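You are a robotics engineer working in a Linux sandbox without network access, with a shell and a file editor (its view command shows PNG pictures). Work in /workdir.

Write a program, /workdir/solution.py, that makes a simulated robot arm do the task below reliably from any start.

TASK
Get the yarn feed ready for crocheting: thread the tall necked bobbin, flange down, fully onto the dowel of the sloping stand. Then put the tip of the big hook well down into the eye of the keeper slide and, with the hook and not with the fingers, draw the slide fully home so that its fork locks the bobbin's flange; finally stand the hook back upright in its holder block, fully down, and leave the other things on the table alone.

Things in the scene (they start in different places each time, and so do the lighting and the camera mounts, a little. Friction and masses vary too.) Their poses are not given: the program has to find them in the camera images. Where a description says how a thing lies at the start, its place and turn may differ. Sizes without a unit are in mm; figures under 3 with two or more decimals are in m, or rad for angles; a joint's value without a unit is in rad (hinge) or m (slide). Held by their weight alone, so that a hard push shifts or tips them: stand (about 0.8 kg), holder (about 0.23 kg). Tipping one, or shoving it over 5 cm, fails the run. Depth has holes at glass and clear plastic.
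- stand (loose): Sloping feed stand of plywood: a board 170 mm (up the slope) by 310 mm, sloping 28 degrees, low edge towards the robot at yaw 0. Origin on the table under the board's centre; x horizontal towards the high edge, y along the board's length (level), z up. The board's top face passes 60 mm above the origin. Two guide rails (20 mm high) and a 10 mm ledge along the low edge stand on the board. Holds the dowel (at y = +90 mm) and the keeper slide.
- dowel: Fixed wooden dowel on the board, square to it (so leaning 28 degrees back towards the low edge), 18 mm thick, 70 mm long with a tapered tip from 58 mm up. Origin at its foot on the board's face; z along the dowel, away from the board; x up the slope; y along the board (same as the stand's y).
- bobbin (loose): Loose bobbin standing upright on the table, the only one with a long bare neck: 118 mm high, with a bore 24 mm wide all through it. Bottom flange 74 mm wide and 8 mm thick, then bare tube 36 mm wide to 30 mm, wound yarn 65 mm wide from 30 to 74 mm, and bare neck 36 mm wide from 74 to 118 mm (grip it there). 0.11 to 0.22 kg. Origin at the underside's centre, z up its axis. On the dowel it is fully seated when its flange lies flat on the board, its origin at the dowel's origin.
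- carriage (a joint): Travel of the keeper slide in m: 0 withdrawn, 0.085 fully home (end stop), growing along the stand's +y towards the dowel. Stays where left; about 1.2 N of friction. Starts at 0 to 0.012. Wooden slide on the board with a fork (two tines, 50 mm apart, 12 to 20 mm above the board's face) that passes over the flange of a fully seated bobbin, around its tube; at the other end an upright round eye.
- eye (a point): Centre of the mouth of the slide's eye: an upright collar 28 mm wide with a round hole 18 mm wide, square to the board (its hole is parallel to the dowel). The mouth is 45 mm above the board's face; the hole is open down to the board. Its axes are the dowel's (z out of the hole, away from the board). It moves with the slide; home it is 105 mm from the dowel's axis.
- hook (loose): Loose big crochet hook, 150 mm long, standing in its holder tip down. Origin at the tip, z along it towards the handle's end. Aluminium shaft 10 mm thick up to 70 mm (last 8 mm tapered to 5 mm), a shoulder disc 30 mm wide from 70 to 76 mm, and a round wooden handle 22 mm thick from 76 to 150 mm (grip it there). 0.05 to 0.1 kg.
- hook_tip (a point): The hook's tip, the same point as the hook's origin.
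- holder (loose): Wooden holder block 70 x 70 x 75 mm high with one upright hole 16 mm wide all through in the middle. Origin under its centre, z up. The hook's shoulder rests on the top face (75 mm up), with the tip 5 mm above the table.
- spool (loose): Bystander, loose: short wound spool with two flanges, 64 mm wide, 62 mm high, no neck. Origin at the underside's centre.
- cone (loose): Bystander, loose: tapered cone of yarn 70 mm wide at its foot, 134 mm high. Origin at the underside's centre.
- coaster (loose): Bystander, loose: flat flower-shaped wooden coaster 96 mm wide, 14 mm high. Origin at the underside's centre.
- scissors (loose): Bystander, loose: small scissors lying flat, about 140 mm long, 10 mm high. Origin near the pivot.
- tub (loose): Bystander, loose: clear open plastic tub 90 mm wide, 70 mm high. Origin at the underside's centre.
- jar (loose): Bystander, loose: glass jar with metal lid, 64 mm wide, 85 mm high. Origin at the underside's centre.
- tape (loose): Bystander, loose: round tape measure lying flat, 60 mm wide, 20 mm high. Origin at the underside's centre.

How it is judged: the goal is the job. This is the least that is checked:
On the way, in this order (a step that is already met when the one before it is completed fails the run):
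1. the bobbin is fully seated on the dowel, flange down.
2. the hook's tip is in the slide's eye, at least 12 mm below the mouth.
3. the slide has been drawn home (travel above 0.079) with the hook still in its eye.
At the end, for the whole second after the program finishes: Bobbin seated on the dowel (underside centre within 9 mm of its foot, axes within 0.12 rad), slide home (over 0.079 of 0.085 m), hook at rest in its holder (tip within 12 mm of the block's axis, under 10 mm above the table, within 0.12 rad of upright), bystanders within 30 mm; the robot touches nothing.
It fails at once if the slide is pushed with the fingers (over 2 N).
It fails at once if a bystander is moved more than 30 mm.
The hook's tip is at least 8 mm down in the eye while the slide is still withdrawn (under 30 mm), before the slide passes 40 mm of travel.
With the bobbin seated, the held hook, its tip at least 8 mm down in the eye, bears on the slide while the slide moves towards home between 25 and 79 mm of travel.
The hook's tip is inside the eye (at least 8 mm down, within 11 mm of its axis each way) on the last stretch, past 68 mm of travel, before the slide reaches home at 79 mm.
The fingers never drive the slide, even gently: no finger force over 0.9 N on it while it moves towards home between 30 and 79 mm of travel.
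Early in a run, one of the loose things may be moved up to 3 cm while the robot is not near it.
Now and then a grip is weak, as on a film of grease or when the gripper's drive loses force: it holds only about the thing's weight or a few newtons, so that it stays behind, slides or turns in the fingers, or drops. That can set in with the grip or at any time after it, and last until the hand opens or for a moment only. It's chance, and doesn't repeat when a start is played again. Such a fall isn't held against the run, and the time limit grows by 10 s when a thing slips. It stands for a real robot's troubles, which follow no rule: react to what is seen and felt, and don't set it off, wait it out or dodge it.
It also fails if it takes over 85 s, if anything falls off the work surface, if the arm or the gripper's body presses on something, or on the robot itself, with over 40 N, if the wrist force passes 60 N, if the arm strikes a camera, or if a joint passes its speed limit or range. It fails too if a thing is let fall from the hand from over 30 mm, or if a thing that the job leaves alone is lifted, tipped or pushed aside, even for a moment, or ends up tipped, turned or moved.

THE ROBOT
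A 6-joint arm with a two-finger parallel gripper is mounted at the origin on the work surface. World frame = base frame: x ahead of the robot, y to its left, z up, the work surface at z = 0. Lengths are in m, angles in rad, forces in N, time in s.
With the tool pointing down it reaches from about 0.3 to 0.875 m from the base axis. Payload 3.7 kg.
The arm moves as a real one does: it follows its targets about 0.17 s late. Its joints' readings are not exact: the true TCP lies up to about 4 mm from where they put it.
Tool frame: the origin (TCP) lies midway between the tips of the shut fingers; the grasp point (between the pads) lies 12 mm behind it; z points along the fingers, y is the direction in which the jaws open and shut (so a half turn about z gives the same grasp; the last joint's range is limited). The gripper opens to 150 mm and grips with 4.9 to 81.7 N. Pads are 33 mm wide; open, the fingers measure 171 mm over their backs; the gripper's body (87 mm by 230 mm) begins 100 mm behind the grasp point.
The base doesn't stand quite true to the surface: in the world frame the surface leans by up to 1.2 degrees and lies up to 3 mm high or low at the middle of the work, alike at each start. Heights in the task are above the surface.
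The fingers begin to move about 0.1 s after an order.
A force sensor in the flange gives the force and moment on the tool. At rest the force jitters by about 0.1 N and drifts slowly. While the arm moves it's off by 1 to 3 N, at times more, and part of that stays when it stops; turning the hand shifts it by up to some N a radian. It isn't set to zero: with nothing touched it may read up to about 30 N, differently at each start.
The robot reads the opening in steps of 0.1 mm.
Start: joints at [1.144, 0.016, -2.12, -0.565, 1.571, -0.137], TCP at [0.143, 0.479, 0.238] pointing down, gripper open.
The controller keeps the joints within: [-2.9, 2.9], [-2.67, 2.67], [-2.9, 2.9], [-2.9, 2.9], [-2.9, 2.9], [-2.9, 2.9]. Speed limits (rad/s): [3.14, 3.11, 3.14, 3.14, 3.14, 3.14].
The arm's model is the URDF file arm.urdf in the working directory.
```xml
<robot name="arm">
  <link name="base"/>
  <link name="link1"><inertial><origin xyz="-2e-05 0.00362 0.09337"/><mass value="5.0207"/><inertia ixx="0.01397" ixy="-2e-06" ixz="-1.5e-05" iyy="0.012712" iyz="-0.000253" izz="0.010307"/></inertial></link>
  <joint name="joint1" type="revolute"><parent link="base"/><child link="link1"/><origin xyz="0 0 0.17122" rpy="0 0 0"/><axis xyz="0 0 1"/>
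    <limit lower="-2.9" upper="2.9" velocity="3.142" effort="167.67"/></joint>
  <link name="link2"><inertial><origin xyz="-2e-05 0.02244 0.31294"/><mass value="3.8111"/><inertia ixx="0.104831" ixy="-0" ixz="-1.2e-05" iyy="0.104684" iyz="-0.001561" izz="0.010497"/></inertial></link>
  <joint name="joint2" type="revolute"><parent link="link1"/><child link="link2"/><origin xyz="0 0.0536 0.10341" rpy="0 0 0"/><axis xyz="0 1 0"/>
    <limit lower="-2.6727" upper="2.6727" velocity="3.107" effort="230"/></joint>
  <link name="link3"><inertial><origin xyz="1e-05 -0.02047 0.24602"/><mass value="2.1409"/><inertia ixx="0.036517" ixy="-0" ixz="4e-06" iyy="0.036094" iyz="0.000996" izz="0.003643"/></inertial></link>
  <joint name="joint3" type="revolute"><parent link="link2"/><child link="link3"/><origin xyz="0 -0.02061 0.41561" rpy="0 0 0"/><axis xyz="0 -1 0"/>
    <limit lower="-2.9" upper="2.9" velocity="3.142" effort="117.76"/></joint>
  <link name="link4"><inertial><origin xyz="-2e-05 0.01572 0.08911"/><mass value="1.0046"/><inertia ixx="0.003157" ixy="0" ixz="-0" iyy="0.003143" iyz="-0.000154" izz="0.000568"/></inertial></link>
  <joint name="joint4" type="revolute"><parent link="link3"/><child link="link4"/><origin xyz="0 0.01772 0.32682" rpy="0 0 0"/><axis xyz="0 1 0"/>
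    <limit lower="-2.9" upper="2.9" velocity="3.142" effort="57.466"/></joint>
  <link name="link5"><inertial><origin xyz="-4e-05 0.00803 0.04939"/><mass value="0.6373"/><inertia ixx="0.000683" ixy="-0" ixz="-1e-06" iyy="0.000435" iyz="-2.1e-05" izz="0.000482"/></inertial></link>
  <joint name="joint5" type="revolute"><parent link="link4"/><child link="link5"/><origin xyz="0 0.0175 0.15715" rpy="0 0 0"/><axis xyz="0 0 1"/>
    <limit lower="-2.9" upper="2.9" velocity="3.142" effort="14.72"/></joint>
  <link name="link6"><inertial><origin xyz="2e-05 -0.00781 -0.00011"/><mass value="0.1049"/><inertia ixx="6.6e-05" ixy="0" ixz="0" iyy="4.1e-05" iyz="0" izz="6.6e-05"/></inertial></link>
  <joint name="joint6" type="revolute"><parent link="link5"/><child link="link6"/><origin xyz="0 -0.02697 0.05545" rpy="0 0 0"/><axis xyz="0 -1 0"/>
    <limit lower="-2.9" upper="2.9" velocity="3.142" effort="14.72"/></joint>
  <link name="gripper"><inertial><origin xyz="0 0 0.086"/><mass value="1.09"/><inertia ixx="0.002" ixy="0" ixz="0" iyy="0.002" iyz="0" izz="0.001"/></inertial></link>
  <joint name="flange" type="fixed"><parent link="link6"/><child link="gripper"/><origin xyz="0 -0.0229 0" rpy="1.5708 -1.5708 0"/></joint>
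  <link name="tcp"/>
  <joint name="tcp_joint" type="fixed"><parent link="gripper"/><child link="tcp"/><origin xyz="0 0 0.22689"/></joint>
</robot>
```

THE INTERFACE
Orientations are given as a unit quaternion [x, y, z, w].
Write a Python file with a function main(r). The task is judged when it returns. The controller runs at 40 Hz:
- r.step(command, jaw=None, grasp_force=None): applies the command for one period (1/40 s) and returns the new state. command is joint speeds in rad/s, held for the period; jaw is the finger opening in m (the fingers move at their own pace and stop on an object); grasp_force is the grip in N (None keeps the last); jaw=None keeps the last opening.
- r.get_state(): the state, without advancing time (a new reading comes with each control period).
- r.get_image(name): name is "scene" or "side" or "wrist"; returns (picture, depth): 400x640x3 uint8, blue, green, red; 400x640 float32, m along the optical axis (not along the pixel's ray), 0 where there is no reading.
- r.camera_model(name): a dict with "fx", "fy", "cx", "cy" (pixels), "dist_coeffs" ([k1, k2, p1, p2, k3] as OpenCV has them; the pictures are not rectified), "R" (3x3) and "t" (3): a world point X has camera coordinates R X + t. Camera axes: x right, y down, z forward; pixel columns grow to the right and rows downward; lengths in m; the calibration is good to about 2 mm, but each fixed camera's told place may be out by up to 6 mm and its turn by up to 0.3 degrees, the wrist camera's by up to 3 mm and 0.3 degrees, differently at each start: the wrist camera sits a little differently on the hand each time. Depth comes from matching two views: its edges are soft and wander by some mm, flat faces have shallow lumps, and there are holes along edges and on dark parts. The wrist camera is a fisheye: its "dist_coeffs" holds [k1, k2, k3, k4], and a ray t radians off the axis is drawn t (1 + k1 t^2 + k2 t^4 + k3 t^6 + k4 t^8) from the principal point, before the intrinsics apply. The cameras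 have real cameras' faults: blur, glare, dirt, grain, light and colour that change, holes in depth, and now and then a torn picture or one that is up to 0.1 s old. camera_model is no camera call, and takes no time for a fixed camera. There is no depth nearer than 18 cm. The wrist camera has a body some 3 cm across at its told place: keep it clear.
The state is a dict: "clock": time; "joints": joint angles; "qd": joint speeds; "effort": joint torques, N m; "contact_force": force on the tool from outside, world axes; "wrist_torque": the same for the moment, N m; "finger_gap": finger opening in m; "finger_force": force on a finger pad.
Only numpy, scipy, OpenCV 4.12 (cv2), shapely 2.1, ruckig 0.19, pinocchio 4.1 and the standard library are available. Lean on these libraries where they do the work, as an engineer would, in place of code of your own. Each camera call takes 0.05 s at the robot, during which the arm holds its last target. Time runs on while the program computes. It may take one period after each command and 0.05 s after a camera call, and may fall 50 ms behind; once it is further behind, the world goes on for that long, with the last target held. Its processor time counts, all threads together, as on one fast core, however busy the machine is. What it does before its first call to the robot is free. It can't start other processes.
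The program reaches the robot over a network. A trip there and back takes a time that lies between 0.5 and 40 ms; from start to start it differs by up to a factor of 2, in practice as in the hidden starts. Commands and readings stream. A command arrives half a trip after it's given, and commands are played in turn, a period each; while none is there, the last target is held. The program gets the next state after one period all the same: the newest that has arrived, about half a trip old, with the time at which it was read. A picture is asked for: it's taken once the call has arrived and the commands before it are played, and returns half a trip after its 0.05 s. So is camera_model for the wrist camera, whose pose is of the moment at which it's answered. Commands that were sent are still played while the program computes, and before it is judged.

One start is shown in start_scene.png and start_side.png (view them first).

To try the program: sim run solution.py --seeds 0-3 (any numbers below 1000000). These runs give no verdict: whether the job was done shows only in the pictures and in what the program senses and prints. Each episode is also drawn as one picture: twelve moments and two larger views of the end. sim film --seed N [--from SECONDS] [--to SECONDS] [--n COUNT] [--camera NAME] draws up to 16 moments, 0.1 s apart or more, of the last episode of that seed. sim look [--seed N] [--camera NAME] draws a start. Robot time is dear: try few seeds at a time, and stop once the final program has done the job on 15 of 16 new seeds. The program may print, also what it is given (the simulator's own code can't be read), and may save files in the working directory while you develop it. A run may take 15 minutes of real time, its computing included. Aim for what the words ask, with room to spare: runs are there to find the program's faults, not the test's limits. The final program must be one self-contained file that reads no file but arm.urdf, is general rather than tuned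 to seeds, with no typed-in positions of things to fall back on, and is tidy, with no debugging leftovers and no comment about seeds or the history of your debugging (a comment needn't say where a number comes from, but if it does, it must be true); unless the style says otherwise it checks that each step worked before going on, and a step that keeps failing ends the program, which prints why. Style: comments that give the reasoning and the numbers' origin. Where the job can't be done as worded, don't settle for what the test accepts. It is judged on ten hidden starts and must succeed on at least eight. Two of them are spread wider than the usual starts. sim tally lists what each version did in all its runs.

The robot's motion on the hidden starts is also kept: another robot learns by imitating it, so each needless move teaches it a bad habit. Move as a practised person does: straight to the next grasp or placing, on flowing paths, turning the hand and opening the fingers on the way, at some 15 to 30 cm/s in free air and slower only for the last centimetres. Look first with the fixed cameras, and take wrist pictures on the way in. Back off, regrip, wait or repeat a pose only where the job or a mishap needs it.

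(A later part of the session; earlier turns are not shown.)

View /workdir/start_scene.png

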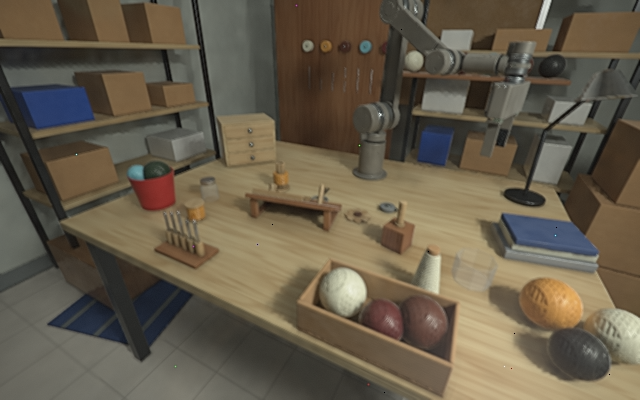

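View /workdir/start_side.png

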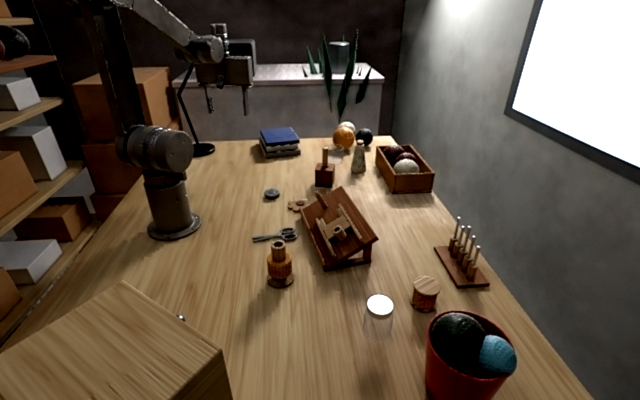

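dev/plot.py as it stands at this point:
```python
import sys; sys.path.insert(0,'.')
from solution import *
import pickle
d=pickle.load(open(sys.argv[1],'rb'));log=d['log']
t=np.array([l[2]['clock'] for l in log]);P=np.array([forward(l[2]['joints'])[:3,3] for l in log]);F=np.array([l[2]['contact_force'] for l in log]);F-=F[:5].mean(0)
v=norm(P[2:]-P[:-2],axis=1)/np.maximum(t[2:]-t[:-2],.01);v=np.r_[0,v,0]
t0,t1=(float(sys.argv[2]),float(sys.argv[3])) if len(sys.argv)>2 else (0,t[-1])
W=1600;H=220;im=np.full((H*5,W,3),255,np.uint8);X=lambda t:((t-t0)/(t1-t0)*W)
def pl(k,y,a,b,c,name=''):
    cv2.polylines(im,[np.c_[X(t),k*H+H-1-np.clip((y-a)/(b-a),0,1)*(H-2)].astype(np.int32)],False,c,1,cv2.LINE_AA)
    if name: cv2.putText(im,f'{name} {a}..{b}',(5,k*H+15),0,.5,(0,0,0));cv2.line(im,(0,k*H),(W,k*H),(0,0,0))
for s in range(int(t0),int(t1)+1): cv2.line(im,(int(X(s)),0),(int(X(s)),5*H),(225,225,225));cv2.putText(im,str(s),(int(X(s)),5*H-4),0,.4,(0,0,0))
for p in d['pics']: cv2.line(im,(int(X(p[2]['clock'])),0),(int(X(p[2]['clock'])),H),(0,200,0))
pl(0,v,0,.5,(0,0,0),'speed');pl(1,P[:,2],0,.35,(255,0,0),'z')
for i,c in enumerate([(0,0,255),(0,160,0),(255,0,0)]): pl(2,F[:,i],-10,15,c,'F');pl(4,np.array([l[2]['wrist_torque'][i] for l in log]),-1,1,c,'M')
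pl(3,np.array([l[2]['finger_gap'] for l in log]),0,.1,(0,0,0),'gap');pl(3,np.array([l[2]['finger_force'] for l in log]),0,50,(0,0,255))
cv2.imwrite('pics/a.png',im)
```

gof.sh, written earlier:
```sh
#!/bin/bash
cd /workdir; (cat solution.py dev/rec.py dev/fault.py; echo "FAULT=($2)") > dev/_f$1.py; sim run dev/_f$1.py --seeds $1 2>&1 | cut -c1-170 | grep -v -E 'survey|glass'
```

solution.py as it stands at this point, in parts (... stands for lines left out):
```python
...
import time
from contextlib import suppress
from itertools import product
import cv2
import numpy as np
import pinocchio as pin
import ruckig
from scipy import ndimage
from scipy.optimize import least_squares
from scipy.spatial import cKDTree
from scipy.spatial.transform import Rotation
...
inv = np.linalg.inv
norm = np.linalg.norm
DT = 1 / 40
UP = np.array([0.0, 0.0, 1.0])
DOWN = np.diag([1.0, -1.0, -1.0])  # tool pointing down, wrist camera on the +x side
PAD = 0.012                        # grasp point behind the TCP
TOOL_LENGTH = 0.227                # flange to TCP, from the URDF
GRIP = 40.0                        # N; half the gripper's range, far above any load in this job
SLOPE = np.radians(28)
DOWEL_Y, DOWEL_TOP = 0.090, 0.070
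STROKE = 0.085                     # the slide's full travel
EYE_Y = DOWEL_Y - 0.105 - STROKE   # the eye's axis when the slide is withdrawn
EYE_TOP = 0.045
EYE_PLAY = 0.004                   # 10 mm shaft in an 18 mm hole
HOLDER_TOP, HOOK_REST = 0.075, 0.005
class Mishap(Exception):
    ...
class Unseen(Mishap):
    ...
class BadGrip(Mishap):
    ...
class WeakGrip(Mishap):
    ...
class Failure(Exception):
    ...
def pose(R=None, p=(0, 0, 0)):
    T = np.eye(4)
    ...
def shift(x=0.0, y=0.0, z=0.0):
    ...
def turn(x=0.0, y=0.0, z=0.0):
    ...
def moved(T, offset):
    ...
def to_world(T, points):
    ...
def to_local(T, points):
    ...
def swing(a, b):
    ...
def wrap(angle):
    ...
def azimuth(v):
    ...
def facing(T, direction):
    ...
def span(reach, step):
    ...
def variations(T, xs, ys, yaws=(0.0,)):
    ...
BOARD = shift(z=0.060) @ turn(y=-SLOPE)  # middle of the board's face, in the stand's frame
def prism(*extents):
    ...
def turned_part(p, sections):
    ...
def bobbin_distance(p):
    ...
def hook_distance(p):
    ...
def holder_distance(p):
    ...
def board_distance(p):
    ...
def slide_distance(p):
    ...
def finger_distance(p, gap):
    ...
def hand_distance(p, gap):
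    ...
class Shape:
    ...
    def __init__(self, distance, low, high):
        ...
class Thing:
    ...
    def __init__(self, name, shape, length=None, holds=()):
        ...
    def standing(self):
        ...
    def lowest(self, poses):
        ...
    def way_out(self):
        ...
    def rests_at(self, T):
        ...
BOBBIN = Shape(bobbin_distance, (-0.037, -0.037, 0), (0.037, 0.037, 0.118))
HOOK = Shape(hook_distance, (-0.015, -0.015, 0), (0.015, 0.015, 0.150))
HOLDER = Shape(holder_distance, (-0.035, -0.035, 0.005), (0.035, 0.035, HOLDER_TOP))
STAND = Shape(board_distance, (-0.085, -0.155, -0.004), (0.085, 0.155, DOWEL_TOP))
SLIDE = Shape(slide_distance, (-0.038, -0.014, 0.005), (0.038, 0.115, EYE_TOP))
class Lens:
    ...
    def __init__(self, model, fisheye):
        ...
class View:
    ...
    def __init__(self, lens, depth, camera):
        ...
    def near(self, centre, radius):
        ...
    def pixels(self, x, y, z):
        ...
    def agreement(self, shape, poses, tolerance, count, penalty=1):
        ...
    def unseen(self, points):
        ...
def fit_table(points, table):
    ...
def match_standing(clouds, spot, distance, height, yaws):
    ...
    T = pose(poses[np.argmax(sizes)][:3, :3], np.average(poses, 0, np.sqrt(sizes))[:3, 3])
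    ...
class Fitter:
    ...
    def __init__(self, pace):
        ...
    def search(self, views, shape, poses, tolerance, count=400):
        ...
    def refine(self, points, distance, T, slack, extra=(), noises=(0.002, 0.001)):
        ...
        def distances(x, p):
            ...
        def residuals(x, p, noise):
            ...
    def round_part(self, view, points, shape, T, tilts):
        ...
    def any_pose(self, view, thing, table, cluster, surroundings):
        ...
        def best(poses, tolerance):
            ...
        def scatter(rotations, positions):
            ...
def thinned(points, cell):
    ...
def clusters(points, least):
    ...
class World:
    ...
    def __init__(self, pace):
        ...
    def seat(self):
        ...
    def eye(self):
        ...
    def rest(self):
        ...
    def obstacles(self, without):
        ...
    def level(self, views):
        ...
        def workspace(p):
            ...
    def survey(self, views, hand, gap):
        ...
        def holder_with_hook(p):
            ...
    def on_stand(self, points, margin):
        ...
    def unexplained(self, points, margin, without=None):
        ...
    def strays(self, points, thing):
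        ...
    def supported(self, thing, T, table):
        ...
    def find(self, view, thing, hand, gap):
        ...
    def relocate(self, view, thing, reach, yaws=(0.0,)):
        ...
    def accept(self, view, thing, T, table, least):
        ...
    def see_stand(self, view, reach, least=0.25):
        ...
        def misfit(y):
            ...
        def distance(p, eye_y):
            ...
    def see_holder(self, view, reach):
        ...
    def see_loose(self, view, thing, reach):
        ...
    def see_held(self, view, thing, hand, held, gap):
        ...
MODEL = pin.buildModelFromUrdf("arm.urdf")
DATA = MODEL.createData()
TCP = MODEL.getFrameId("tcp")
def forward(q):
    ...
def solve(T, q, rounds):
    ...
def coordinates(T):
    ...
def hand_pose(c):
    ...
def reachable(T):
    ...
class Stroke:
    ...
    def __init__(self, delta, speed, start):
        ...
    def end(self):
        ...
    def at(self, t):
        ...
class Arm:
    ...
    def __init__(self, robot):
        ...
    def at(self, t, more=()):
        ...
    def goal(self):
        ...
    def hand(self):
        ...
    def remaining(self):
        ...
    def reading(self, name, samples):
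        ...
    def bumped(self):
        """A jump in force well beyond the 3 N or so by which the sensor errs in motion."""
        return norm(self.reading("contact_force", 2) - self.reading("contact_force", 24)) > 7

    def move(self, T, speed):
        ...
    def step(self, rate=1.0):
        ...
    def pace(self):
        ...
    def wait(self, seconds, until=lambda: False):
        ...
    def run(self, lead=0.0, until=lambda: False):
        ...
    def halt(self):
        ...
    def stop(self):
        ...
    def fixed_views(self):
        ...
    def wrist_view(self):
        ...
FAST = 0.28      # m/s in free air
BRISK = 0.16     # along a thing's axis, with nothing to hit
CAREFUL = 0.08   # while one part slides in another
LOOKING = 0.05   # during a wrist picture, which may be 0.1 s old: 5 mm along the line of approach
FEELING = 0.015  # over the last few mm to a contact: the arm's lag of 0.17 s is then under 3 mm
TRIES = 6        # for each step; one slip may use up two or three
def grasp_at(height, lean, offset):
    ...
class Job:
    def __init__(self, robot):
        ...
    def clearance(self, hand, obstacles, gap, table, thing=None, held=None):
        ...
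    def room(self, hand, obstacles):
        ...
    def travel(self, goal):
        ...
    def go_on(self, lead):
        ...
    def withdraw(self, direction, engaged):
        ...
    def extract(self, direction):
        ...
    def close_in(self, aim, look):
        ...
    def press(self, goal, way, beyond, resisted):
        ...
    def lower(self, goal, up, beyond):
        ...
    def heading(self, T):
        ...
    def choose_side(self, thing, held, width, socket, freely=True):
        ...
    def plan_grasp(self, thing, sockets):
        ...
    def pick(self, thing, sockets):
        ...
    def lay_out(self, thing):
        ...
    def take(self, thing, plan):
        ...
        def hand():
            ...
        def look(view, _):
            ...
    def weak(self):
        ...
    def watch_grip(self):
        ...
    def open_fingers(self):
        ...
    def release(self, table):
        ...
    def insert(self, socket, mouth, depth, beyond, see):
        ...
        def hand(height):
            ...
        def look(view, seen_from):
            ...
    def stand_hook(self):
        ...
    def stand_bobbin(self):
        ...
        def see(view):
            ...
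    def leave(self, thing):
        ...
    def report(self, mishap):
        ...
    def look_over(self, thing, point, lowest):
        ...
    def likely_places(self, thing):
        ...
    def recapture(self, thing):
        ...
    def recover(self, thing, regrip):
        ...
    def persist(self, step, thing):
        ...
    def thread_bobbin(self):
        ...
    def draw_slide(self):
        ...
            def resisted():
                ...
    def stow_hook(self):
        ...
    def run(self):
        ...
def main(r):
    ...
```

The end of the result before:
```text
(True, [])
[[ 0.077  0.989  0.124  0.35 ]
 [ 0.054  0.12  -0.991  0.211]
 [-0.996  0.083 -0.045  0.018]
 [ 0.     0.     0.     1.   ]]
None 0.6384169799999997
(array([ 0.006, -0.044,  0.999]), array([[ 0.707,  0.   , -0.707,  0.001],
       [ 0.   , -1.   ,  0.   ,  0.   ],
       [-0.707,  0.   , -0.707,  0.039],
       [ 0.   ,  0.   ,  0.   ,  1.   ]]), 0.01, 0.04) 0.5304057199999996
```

```bash
cd /workdir && dev/gof.sh 14 2,1.95,0.5; dev/gof.sh 15 2,5.8,2.5
```

```text
seed 14: ran (49.55 s, 1.41 s of it while the program computed)
  peaks (forces smoothed over 0.04 s; joint_speed as a share of its limit): {'wrist_N': 28.9, 'joint_speed': 0.54}
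  printed:
    file data/run_2162828244.pkl
    At 16.9 s the grip on the hook has gone weak.
    At 17.2 s the hook slipped out of the fingers.
    At 26.5 s the hand bumped into something.
    At 26.8 s the hand bumped into something.
    At 42.3 s the slide is home: 85 mm of travel seen.
    Done: bobbin seated, slide home, hook back in its holder.
seed 14 drawn, picture: /workdir/pics/film_38_14.png
1 run
seed 15: ran (36.0 s, 0.66 s of it while the program computed)
  peaks (forces smoothed over 0.04 s; joint_speed as a share of its limit): {'wrist_N': 7.63, 'joint_speed': 0.69}
  printed:
    file data/run_2163318686.pkl
    At 18.6 s the slide is home: 86 mm of travel seen.
    At 21.6 s the hook slipped out of the fingers.
    Done: bobbin seated, slide home, hook back in its holder.
seed 15 drawn, picture: /workdir/pics/film_39_15.png
1 run
```

```bash
cd /workdir && python3 dev/plot.py data/run_2162828244.pkl 16 36; sim film --seed 14 --from 24 --to 34 --n 12 --camera wrist; sim tally | tail -4
```

View /workdir/pics/a.png

View /workdir/pics/film_39_15.png

```text
picture: /workdir/pics/part_7_14.png
version 22, dev/_f14.py: 1 runs, on seeds 14; peak wrist force 9 N, highest fall 86 mm, largest shift of a thing to be left alone 0 mm
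version 23, dev/_f14.py: 1 runs, on seeds 14; peak wrist force 29 N, highest fall 108 mm, largest shift of a thing to be left alone 2 mm
version 24, dev/_f15.py: 1 runs, on seeds 15; peak wrist force 8 N, highest fall 5 mm, largest shift of a thing to be left alone 0 mm
The program as it stands hasn't run.
```

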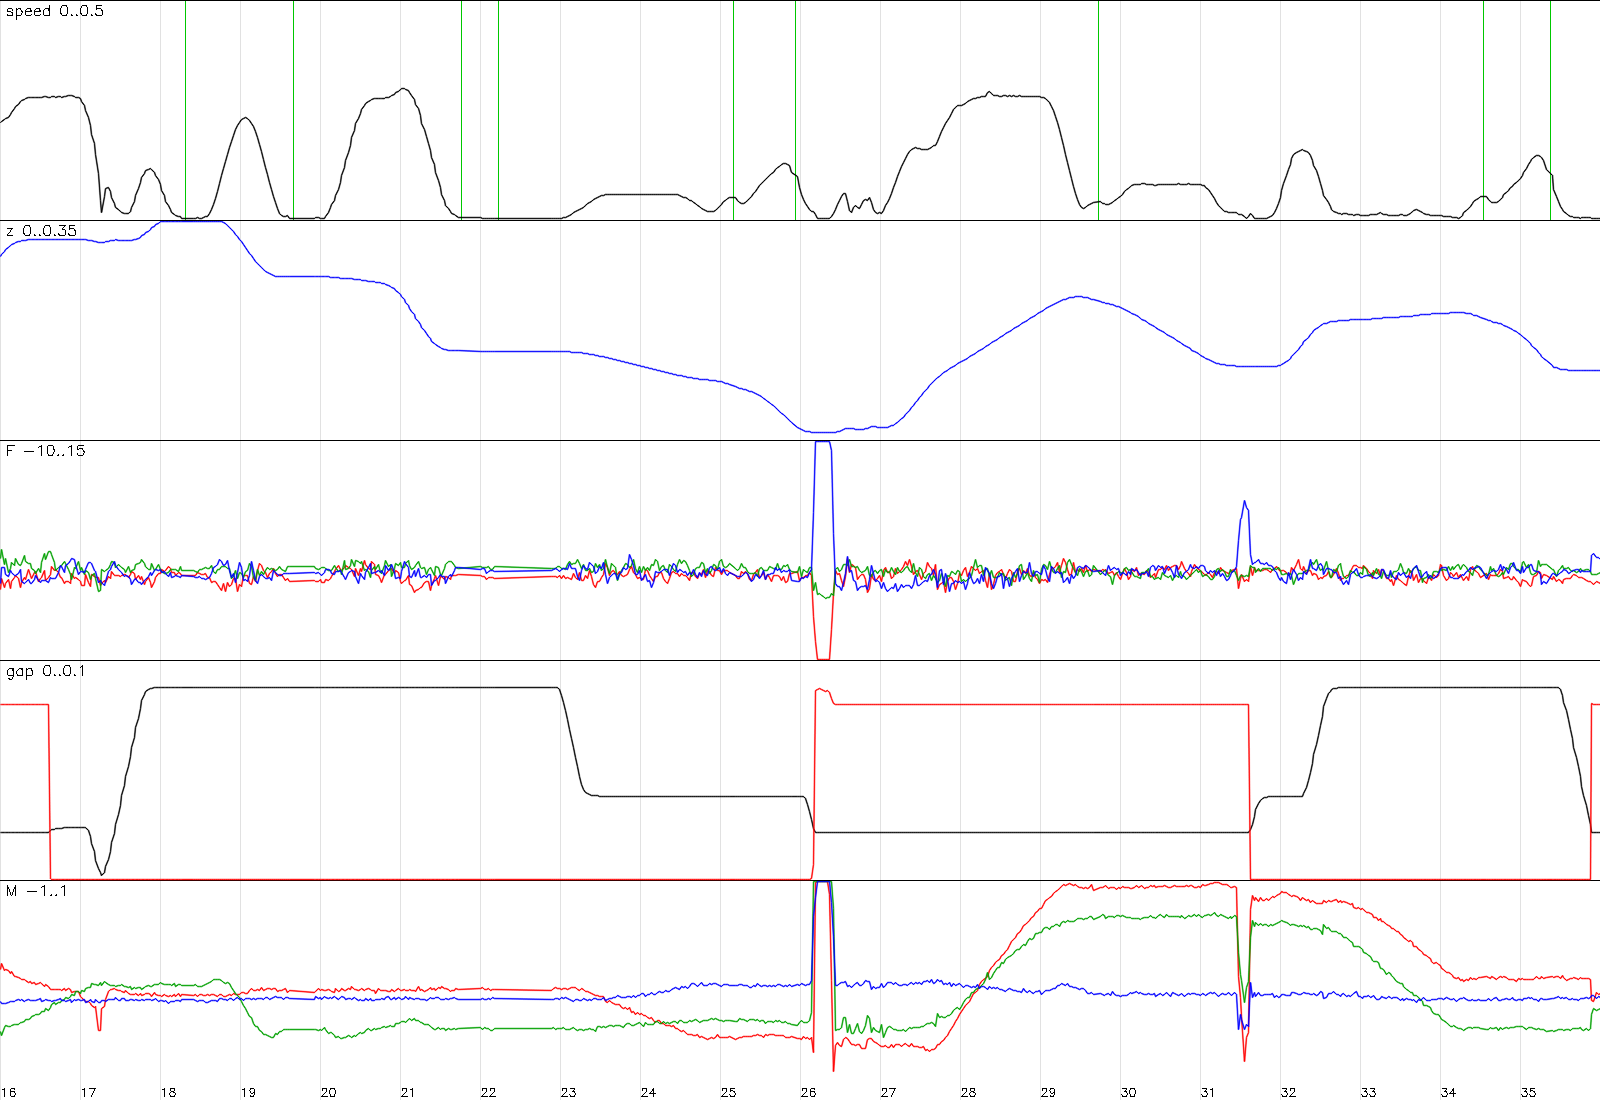

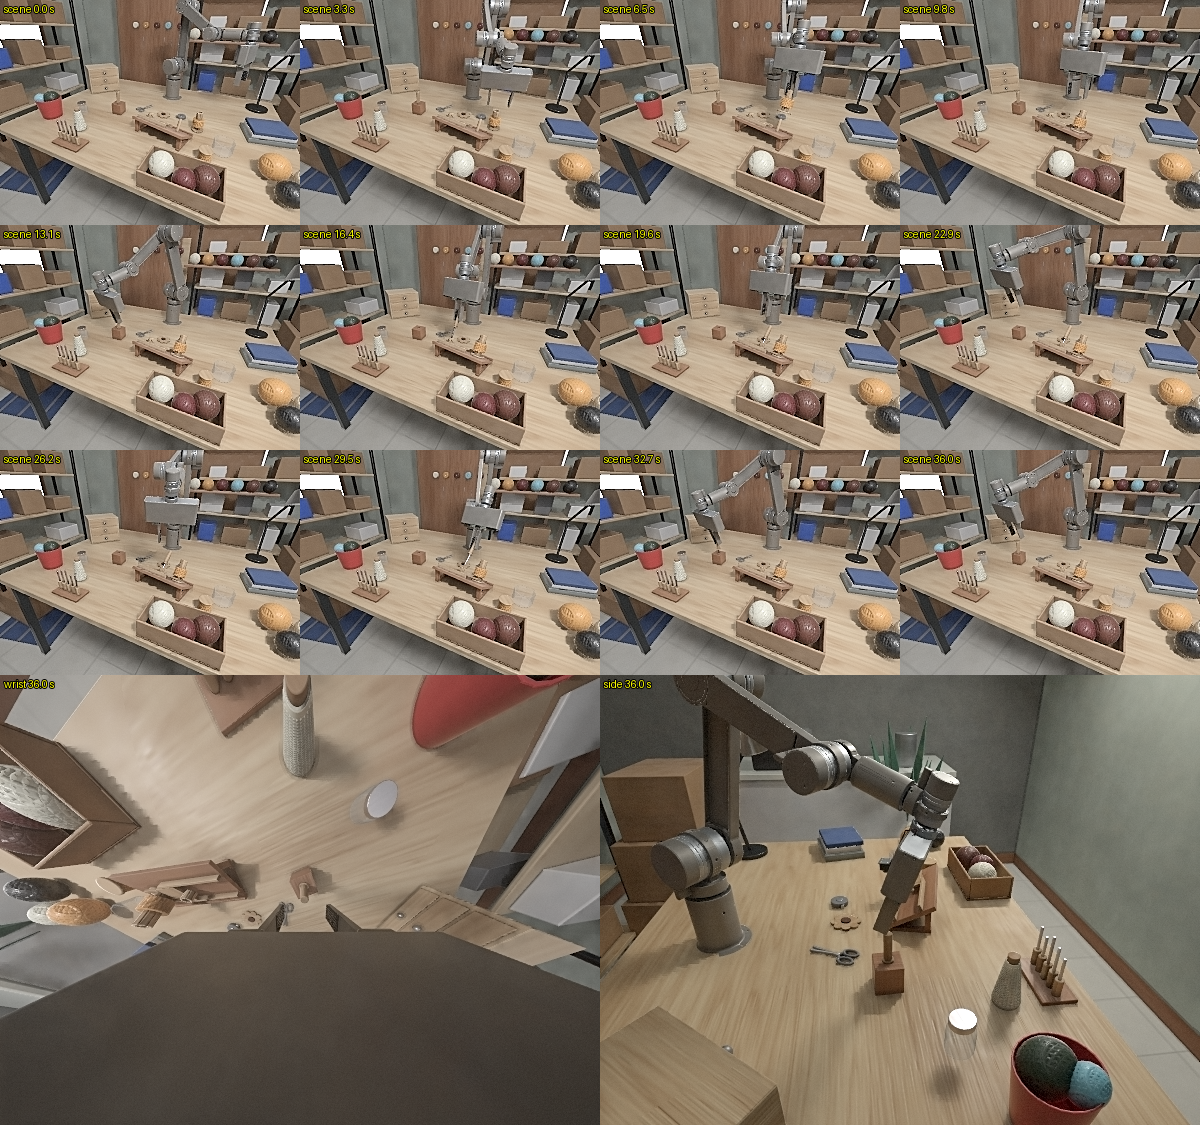

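```bash
cd /workdir && python3 - <<'EOF'
s=open('solution.py').read()
a='''        """A jump in force well beyond the 3 N or so by which the sensor errs in motion."""
        return norm(self.reading("contact_force", 2) - self.reading("contact_force", 24)) > 7
'''
assert a in s
s=s.replace(a,'''        """A jump in force well beyond the 3 N or so by which the sensor errs in motion. The median
        keeps a short contact that is already over out of the baseline."""
        baseline = np.median([s["contact_force"] for s in self.history[-32:]], 0)
        return norm(self.reading("contact_force", 2) - baseline) > 7
''')
open('solution.py','w').write(s)
EOF
python3 -m pyflakes solution.py; sim run solution.py --seeds 100-103
```

```text
seed 100: ran (27.87 s, 0.23 s of it while the program computed)
  peaks (forces smoothed over 0.04 s; joint_speed as a share of its limit): {'wrist_N': 9.09, 'joint_speed': 0.29}
  printed:
    At 20.1 s the slide is home: 86 mm of travel seen.
    Done: bobbin seated, slide home, hook back in its holder.
seed 101: ran (28.47 s, 0.25 s of it while the program computed)
  peaks (forces smoothed over 0.04 s; joint_speed as a share of its limit): {'wrist_N': 12.21, 'joint_speed': 0.49}
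  printed:
    At 21.4 s the slide is home: 86 mm of travel seen.
    Done: bobbin seated, slide home, hook back in its holder.
seed 102: ran (29.24 s, 0.23 s of it while the program computed)
  peaks (forces smoothed over 0.04 s; joint_speed as a share of its limit): {'wrist_N': 10.16, 'joint_speed': 0.44}
  printed:
    At 21.7 s the slide is home: 86 mm of travel seen.
    Done: bobbin seated, slide home, hook back in its holder.
seed 103: ran (29.48 s, 0.24 s of it while the program computed)
  peaks (forces smoothed over 0.04 s; joint_speed as a share of its limit): {'wrist_N': 11.56, 'joint_speed': 0.31}
  printed:
    At 21.8 s the slide is home: 84 mm of travel seen.
    Done: bobbin seated, slide home, hook back in its holder.
seed 100 drawn, picture: /workdir/pics/film_43_100.png
seed 101 drawn, picture: /workdir/pics/film_43_101.png
seed 102 drawn, picture: /workdir/pics/film_43_102.png
seed 103 drawn, picture: /workdir/pics/film_43_103.png
4 run
```

View /workdir/pics/film_43_100.png

```bash
cd /workdir && sim run solution.py --seeds 104-109
```

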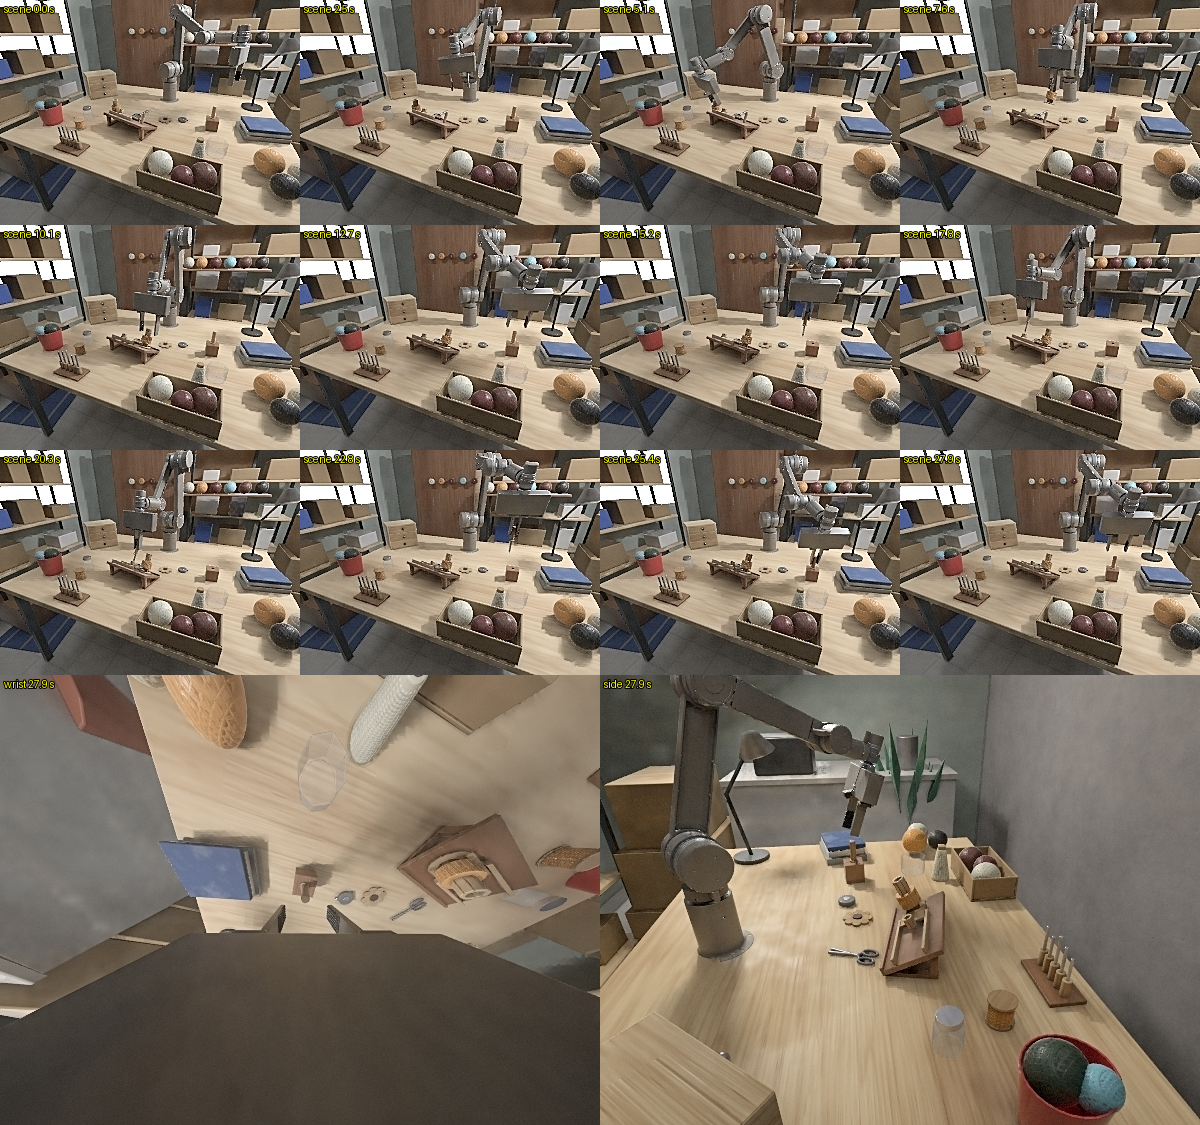

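```text
seed 104: ran (26.55 s, 0.26 s of it while the program computed)
  peaks (forces smoothed over 0.04 s; joint_speed as a share of its limit): {'wrist_N': 8.96, 'joint_speed': 0.44}
  printed:
    At 19.6 s the slide is home: 85 mm of travel seen.
    Done: bobbin seated, slide home, hook back in its holder.
seed 105: ran (26.1 s, 0.26 s of it while the program computed)
  peaks (forces smoothed over 0.04 s; joint_speed as a share of its limit): {'wrist_N': 8.69, 'joint_speed': 0.34}
  printed:
    At 18.8 s the slide is home: 86 mm of travel seen.
    Done: bobbin seated, slide home, hook back in its holder.
seed 106: ran (29.02 s, 0.28 s of it while the program computed)
  peaks (forces smoothed over 0.04 s; joint_speed as a share of its limit): {'wrist_N': 10.12, 'joint_speed': 0.28}
  printed:
    At 21.1 s the slide is home: 85 mm of travel seen.
    Done: bobbin seated, slide home, hook back in its holder.
seed 107: ran (24.46 s, 0.27 s of it while the program computed)
  peaks (forces smoothed over 0.04 s; joint_speed as a share of its limit): {'wrist_N': 13.15, 'joint_speed': 0.43}
  printed:
    At 17.7 s the slide is home: 86 mm of travel seen.
    Done: bobbin seated, slide home, hook back in its holder.
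seed 108: ran (22.9 s, 0.21 s of it while the program computed)
  peaks (forces smoothed over 0.04 s; joint_speed as a share of its limit): {'wrist_N': 11.24, 'joint_speed': 0.42}
  printed:
    At 16.5 s the slide is home: 86 mm of travel seen.
    Done: bobbin seated, slide home, hook back in its holder.
seed 109: ran (26.15 s, 0.26 s of it while the program computed)
  peaks (forces smoothed over 0.04 s; joint_speed as a share of its limit): {'wrist_N': 10.04, 'joint_speed': 0.33}
  printed:
    At 19.4 s the slide is home: 83 mm of travel seen.
    Done: bobbin seated, slide home, hook back in its holder.
seed 104 drawn, picture: /workdir/pics/film_49_104.png
seed 105 drawn, picture: /workdir/pics/film_49_105.png
seed 106 drawn, picture: /workdir/pics/film_49_106.png
seed 107 drawn, picture: /workdir/pics/film_49_107.png
seed 108 drawn, picture: /workdir/pics/film_49_108.png
seed 109 drawn, picture: /workdir/pics/film_49_109.png
6 run
```

```bash
cd /workdir && sim run solution.py --seeds 110-115; sim tally | tail -4
```

```text
seed 110: ran (31.93 s, 0.43 s of it while the program computed)
  peaks (forces smoothed over 0.04 s; joint_speed as a share of its limit): {'wrist_N': 9.89, 'joint_speed': 0.45}
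  printed:
    At 14.4 s the grip on the hook has gone weak.
    At 14.5 s the hook slipped out of the fingers.
    At 24.6 s the slide is home: 85 mm of travel seen.
    Done: bobbin seated, slide home, hook back in its holder.
seed 111: ran (29.3 s, 0.23 s of it while the program computed)
  peaks (forces smoothed over 0.04 s; joint_speed as a share of its limit): {'wrist_N': 8.36, 'joint_speed': 0.34}
  printed:
    At 21.2 s the slide is home: 87 mm of travel seen.
    Done: bobbin seated, slide home, hook back in its holder.
seed 112: ran (25.94 s, 0.26 s of it while the program computed)
  peaks (forces smoothed over 0.04 s; joint_speed as a share of its limit): {'wrist_N': 9.05, 'joint_speed': 0.22}
  printed:
    At 18.3 s the slide is home: 87 mm of travel seen.
    Done: bobbin seated, slide home, hook back in its holder.
seed 113: ran (27.24 s, 0.23 s of it while the program computed)
  peaks (forces smoothed over 0.04 s; joint_speed as a share of its limit): {'wrist_N': 9.04, 'joint_speed': 0.35}
  printed:
    At 19.8 s the slide is home: 85 mm of travel seen.
    Done: bobbin seated, slide home, hook back in its holder.
seed 114: ran (29.17 s, 0.21 s of it while the program computed)
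  peaks (forces smoothed over 0.04 s; joint_speed as a share of its limit): {'wrist_N': 9.68, 'joint_speed': 0.29}
  printed:
    At 21.4 s the slide is home: 84 mm of travel seen.
    Done: bobbin seated, slide home, hook back in its holder.
seed 115: ran (26.76 s, 0.22 s of it while the program computed)
  peaks (forces smoothed over 0.04 s; joint_speed as a share of its limit): {'wrist_N': 8.54, 'joint_speed': 0.3}
  printed:
    At 19.3 s the slide is home: 87 mm of travel seen.
    Done: bobbin seated, slide home, hook back in its holder.
seed 110 drawn, picture: /workdir/pics/film_55_110.png
seed 111 drawn, picture: /workdir/pics/film_55_111.png
seed 112 drawn, picture: /workdir/pics/film_55_112.png
seed 113 drawn, picture: /workdir/pics/film_55_113.png
seed 114 drawn, picture: /workdir/pics/film_55_114.png
seed 115 drawn, picture: /workdir/pics/film_55_115.png
6 run
version 22, dev/_f14.py: 1 runs, on seeds 14; peak wrist force 9 N, highest fall 86 mm, largest shift of a thing to be left alone 0 mm
version 23, dev/_f14.py: 1 runs, on seeds 14; peak wrist force 29 N, highest fall 108 mm, largest shift of a thing to be left alone 2 mm
version 24, dev/_f15.py: 1 runs, on seeds 15; peak wrist force 8 N, highest fall 5 mm, largest shift of a thing to be left alone 0 mm
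version 25, solution.py as it stands: 16 runs, on seeds 100-115; peak wrist force 13 N, highest fall 0 mm, largest shift of a thing to be left alone 0 mm
```

```bash
cd /workdir && python3 - <<'EOF'
import cv2,glob,numpy as np
fs=sorted([f for f in glob.glob('pics/film_*_1??.png')],key=lambda f:f[-7:])
t=[]
for f in fs:
    im=cv2.imread(f); c=cv2.resize(im[810:1030,790:1050],None,fx=1.8,fy=1.8,interpolation=cv2.INTER_CUBIC)
    cv2.putText(c,f[-7:-4],(5,25),0,0.8,(0,255,255),2); t.append(c)
print(len(t))
cv2.imwrite('pics/ends.png',np.vstack([np.hstack(t[i:i+4]) for i in range(0,16,4)]))
EOF
sim film --seed 109 --from 17.6 --to 20.0 --n 4 --camera wrist; grep -n -i -E 'DBG|seed|debug' solution.py; sim tally | head -3
```

View /workdir/pics/ends.png

```text
16
picture: /workdir/pics/part_8_109.png
versions 1-13: 28 runs
version 14, dev/_f6.py: 1 runs, on seeds 6; peak wrist force 8 N, highest fall 151 mm, largest shift of a thing to be left alone 0 mm
version 15, dev/_f8.py: 1 runs, on seeds 8; peak wrist force 14 N, highest fall 71 mm, largest shift of a thing to be left alone 0 mm
```

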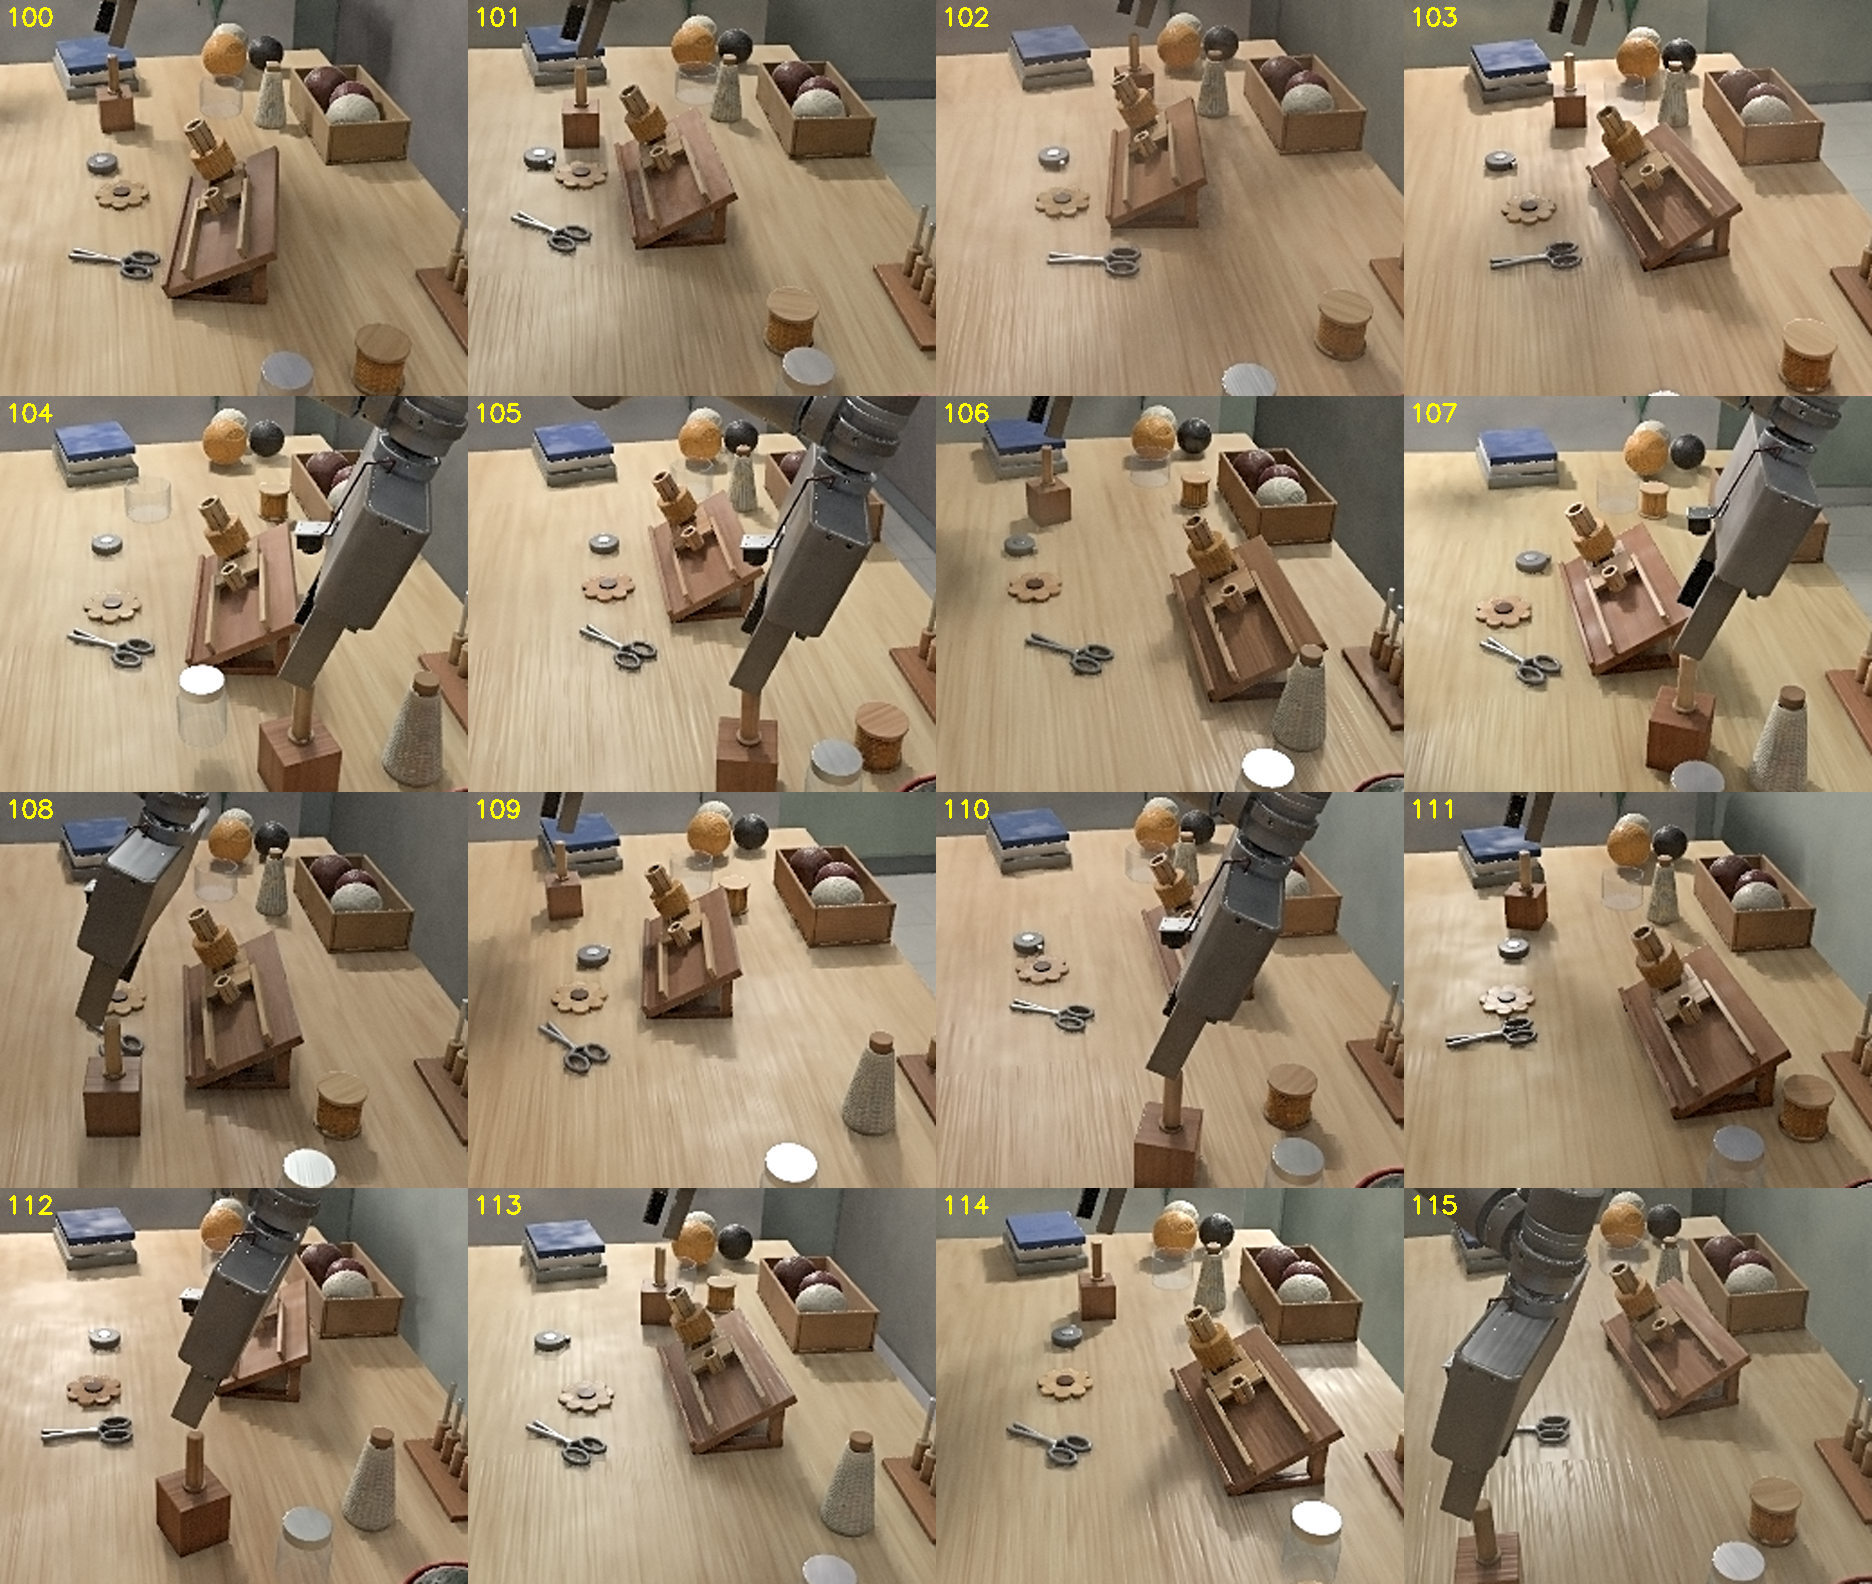

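```bash
cd /workdir && python3 - <<'EOF'
import cv2,numpy as np
t=[cv2.resize(cv2.imread(f'pics/film_55_{s}.png')[740:950,0:600],None,fx=2.2,fy=2.2,interpolation=cv2.INTER_CUBIC) for s in (110,112)]
cv2.imwrite('pics/a.png',np.vstack(t))
EOF
```

View /workdir/pics/a.png

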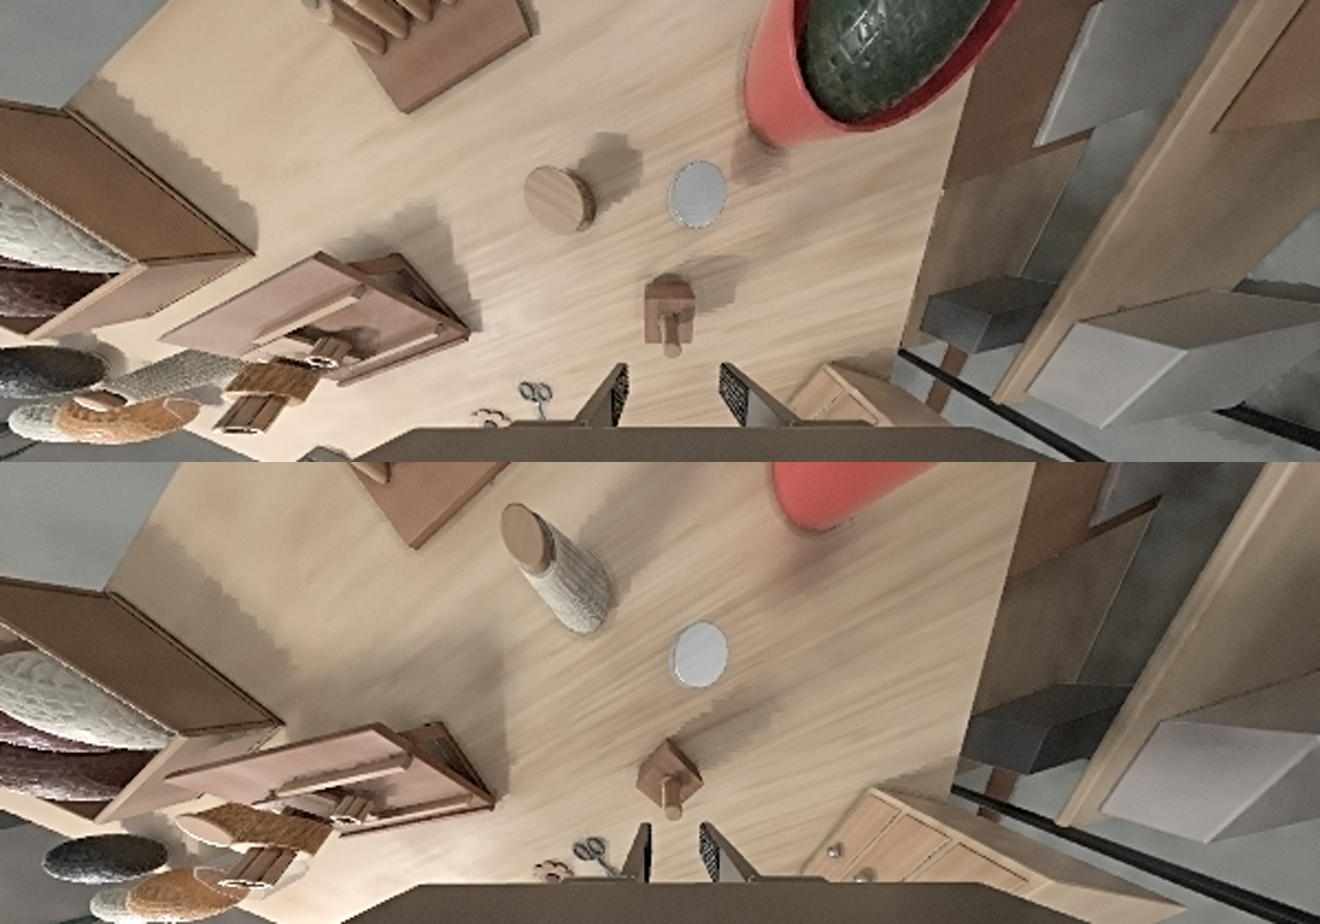

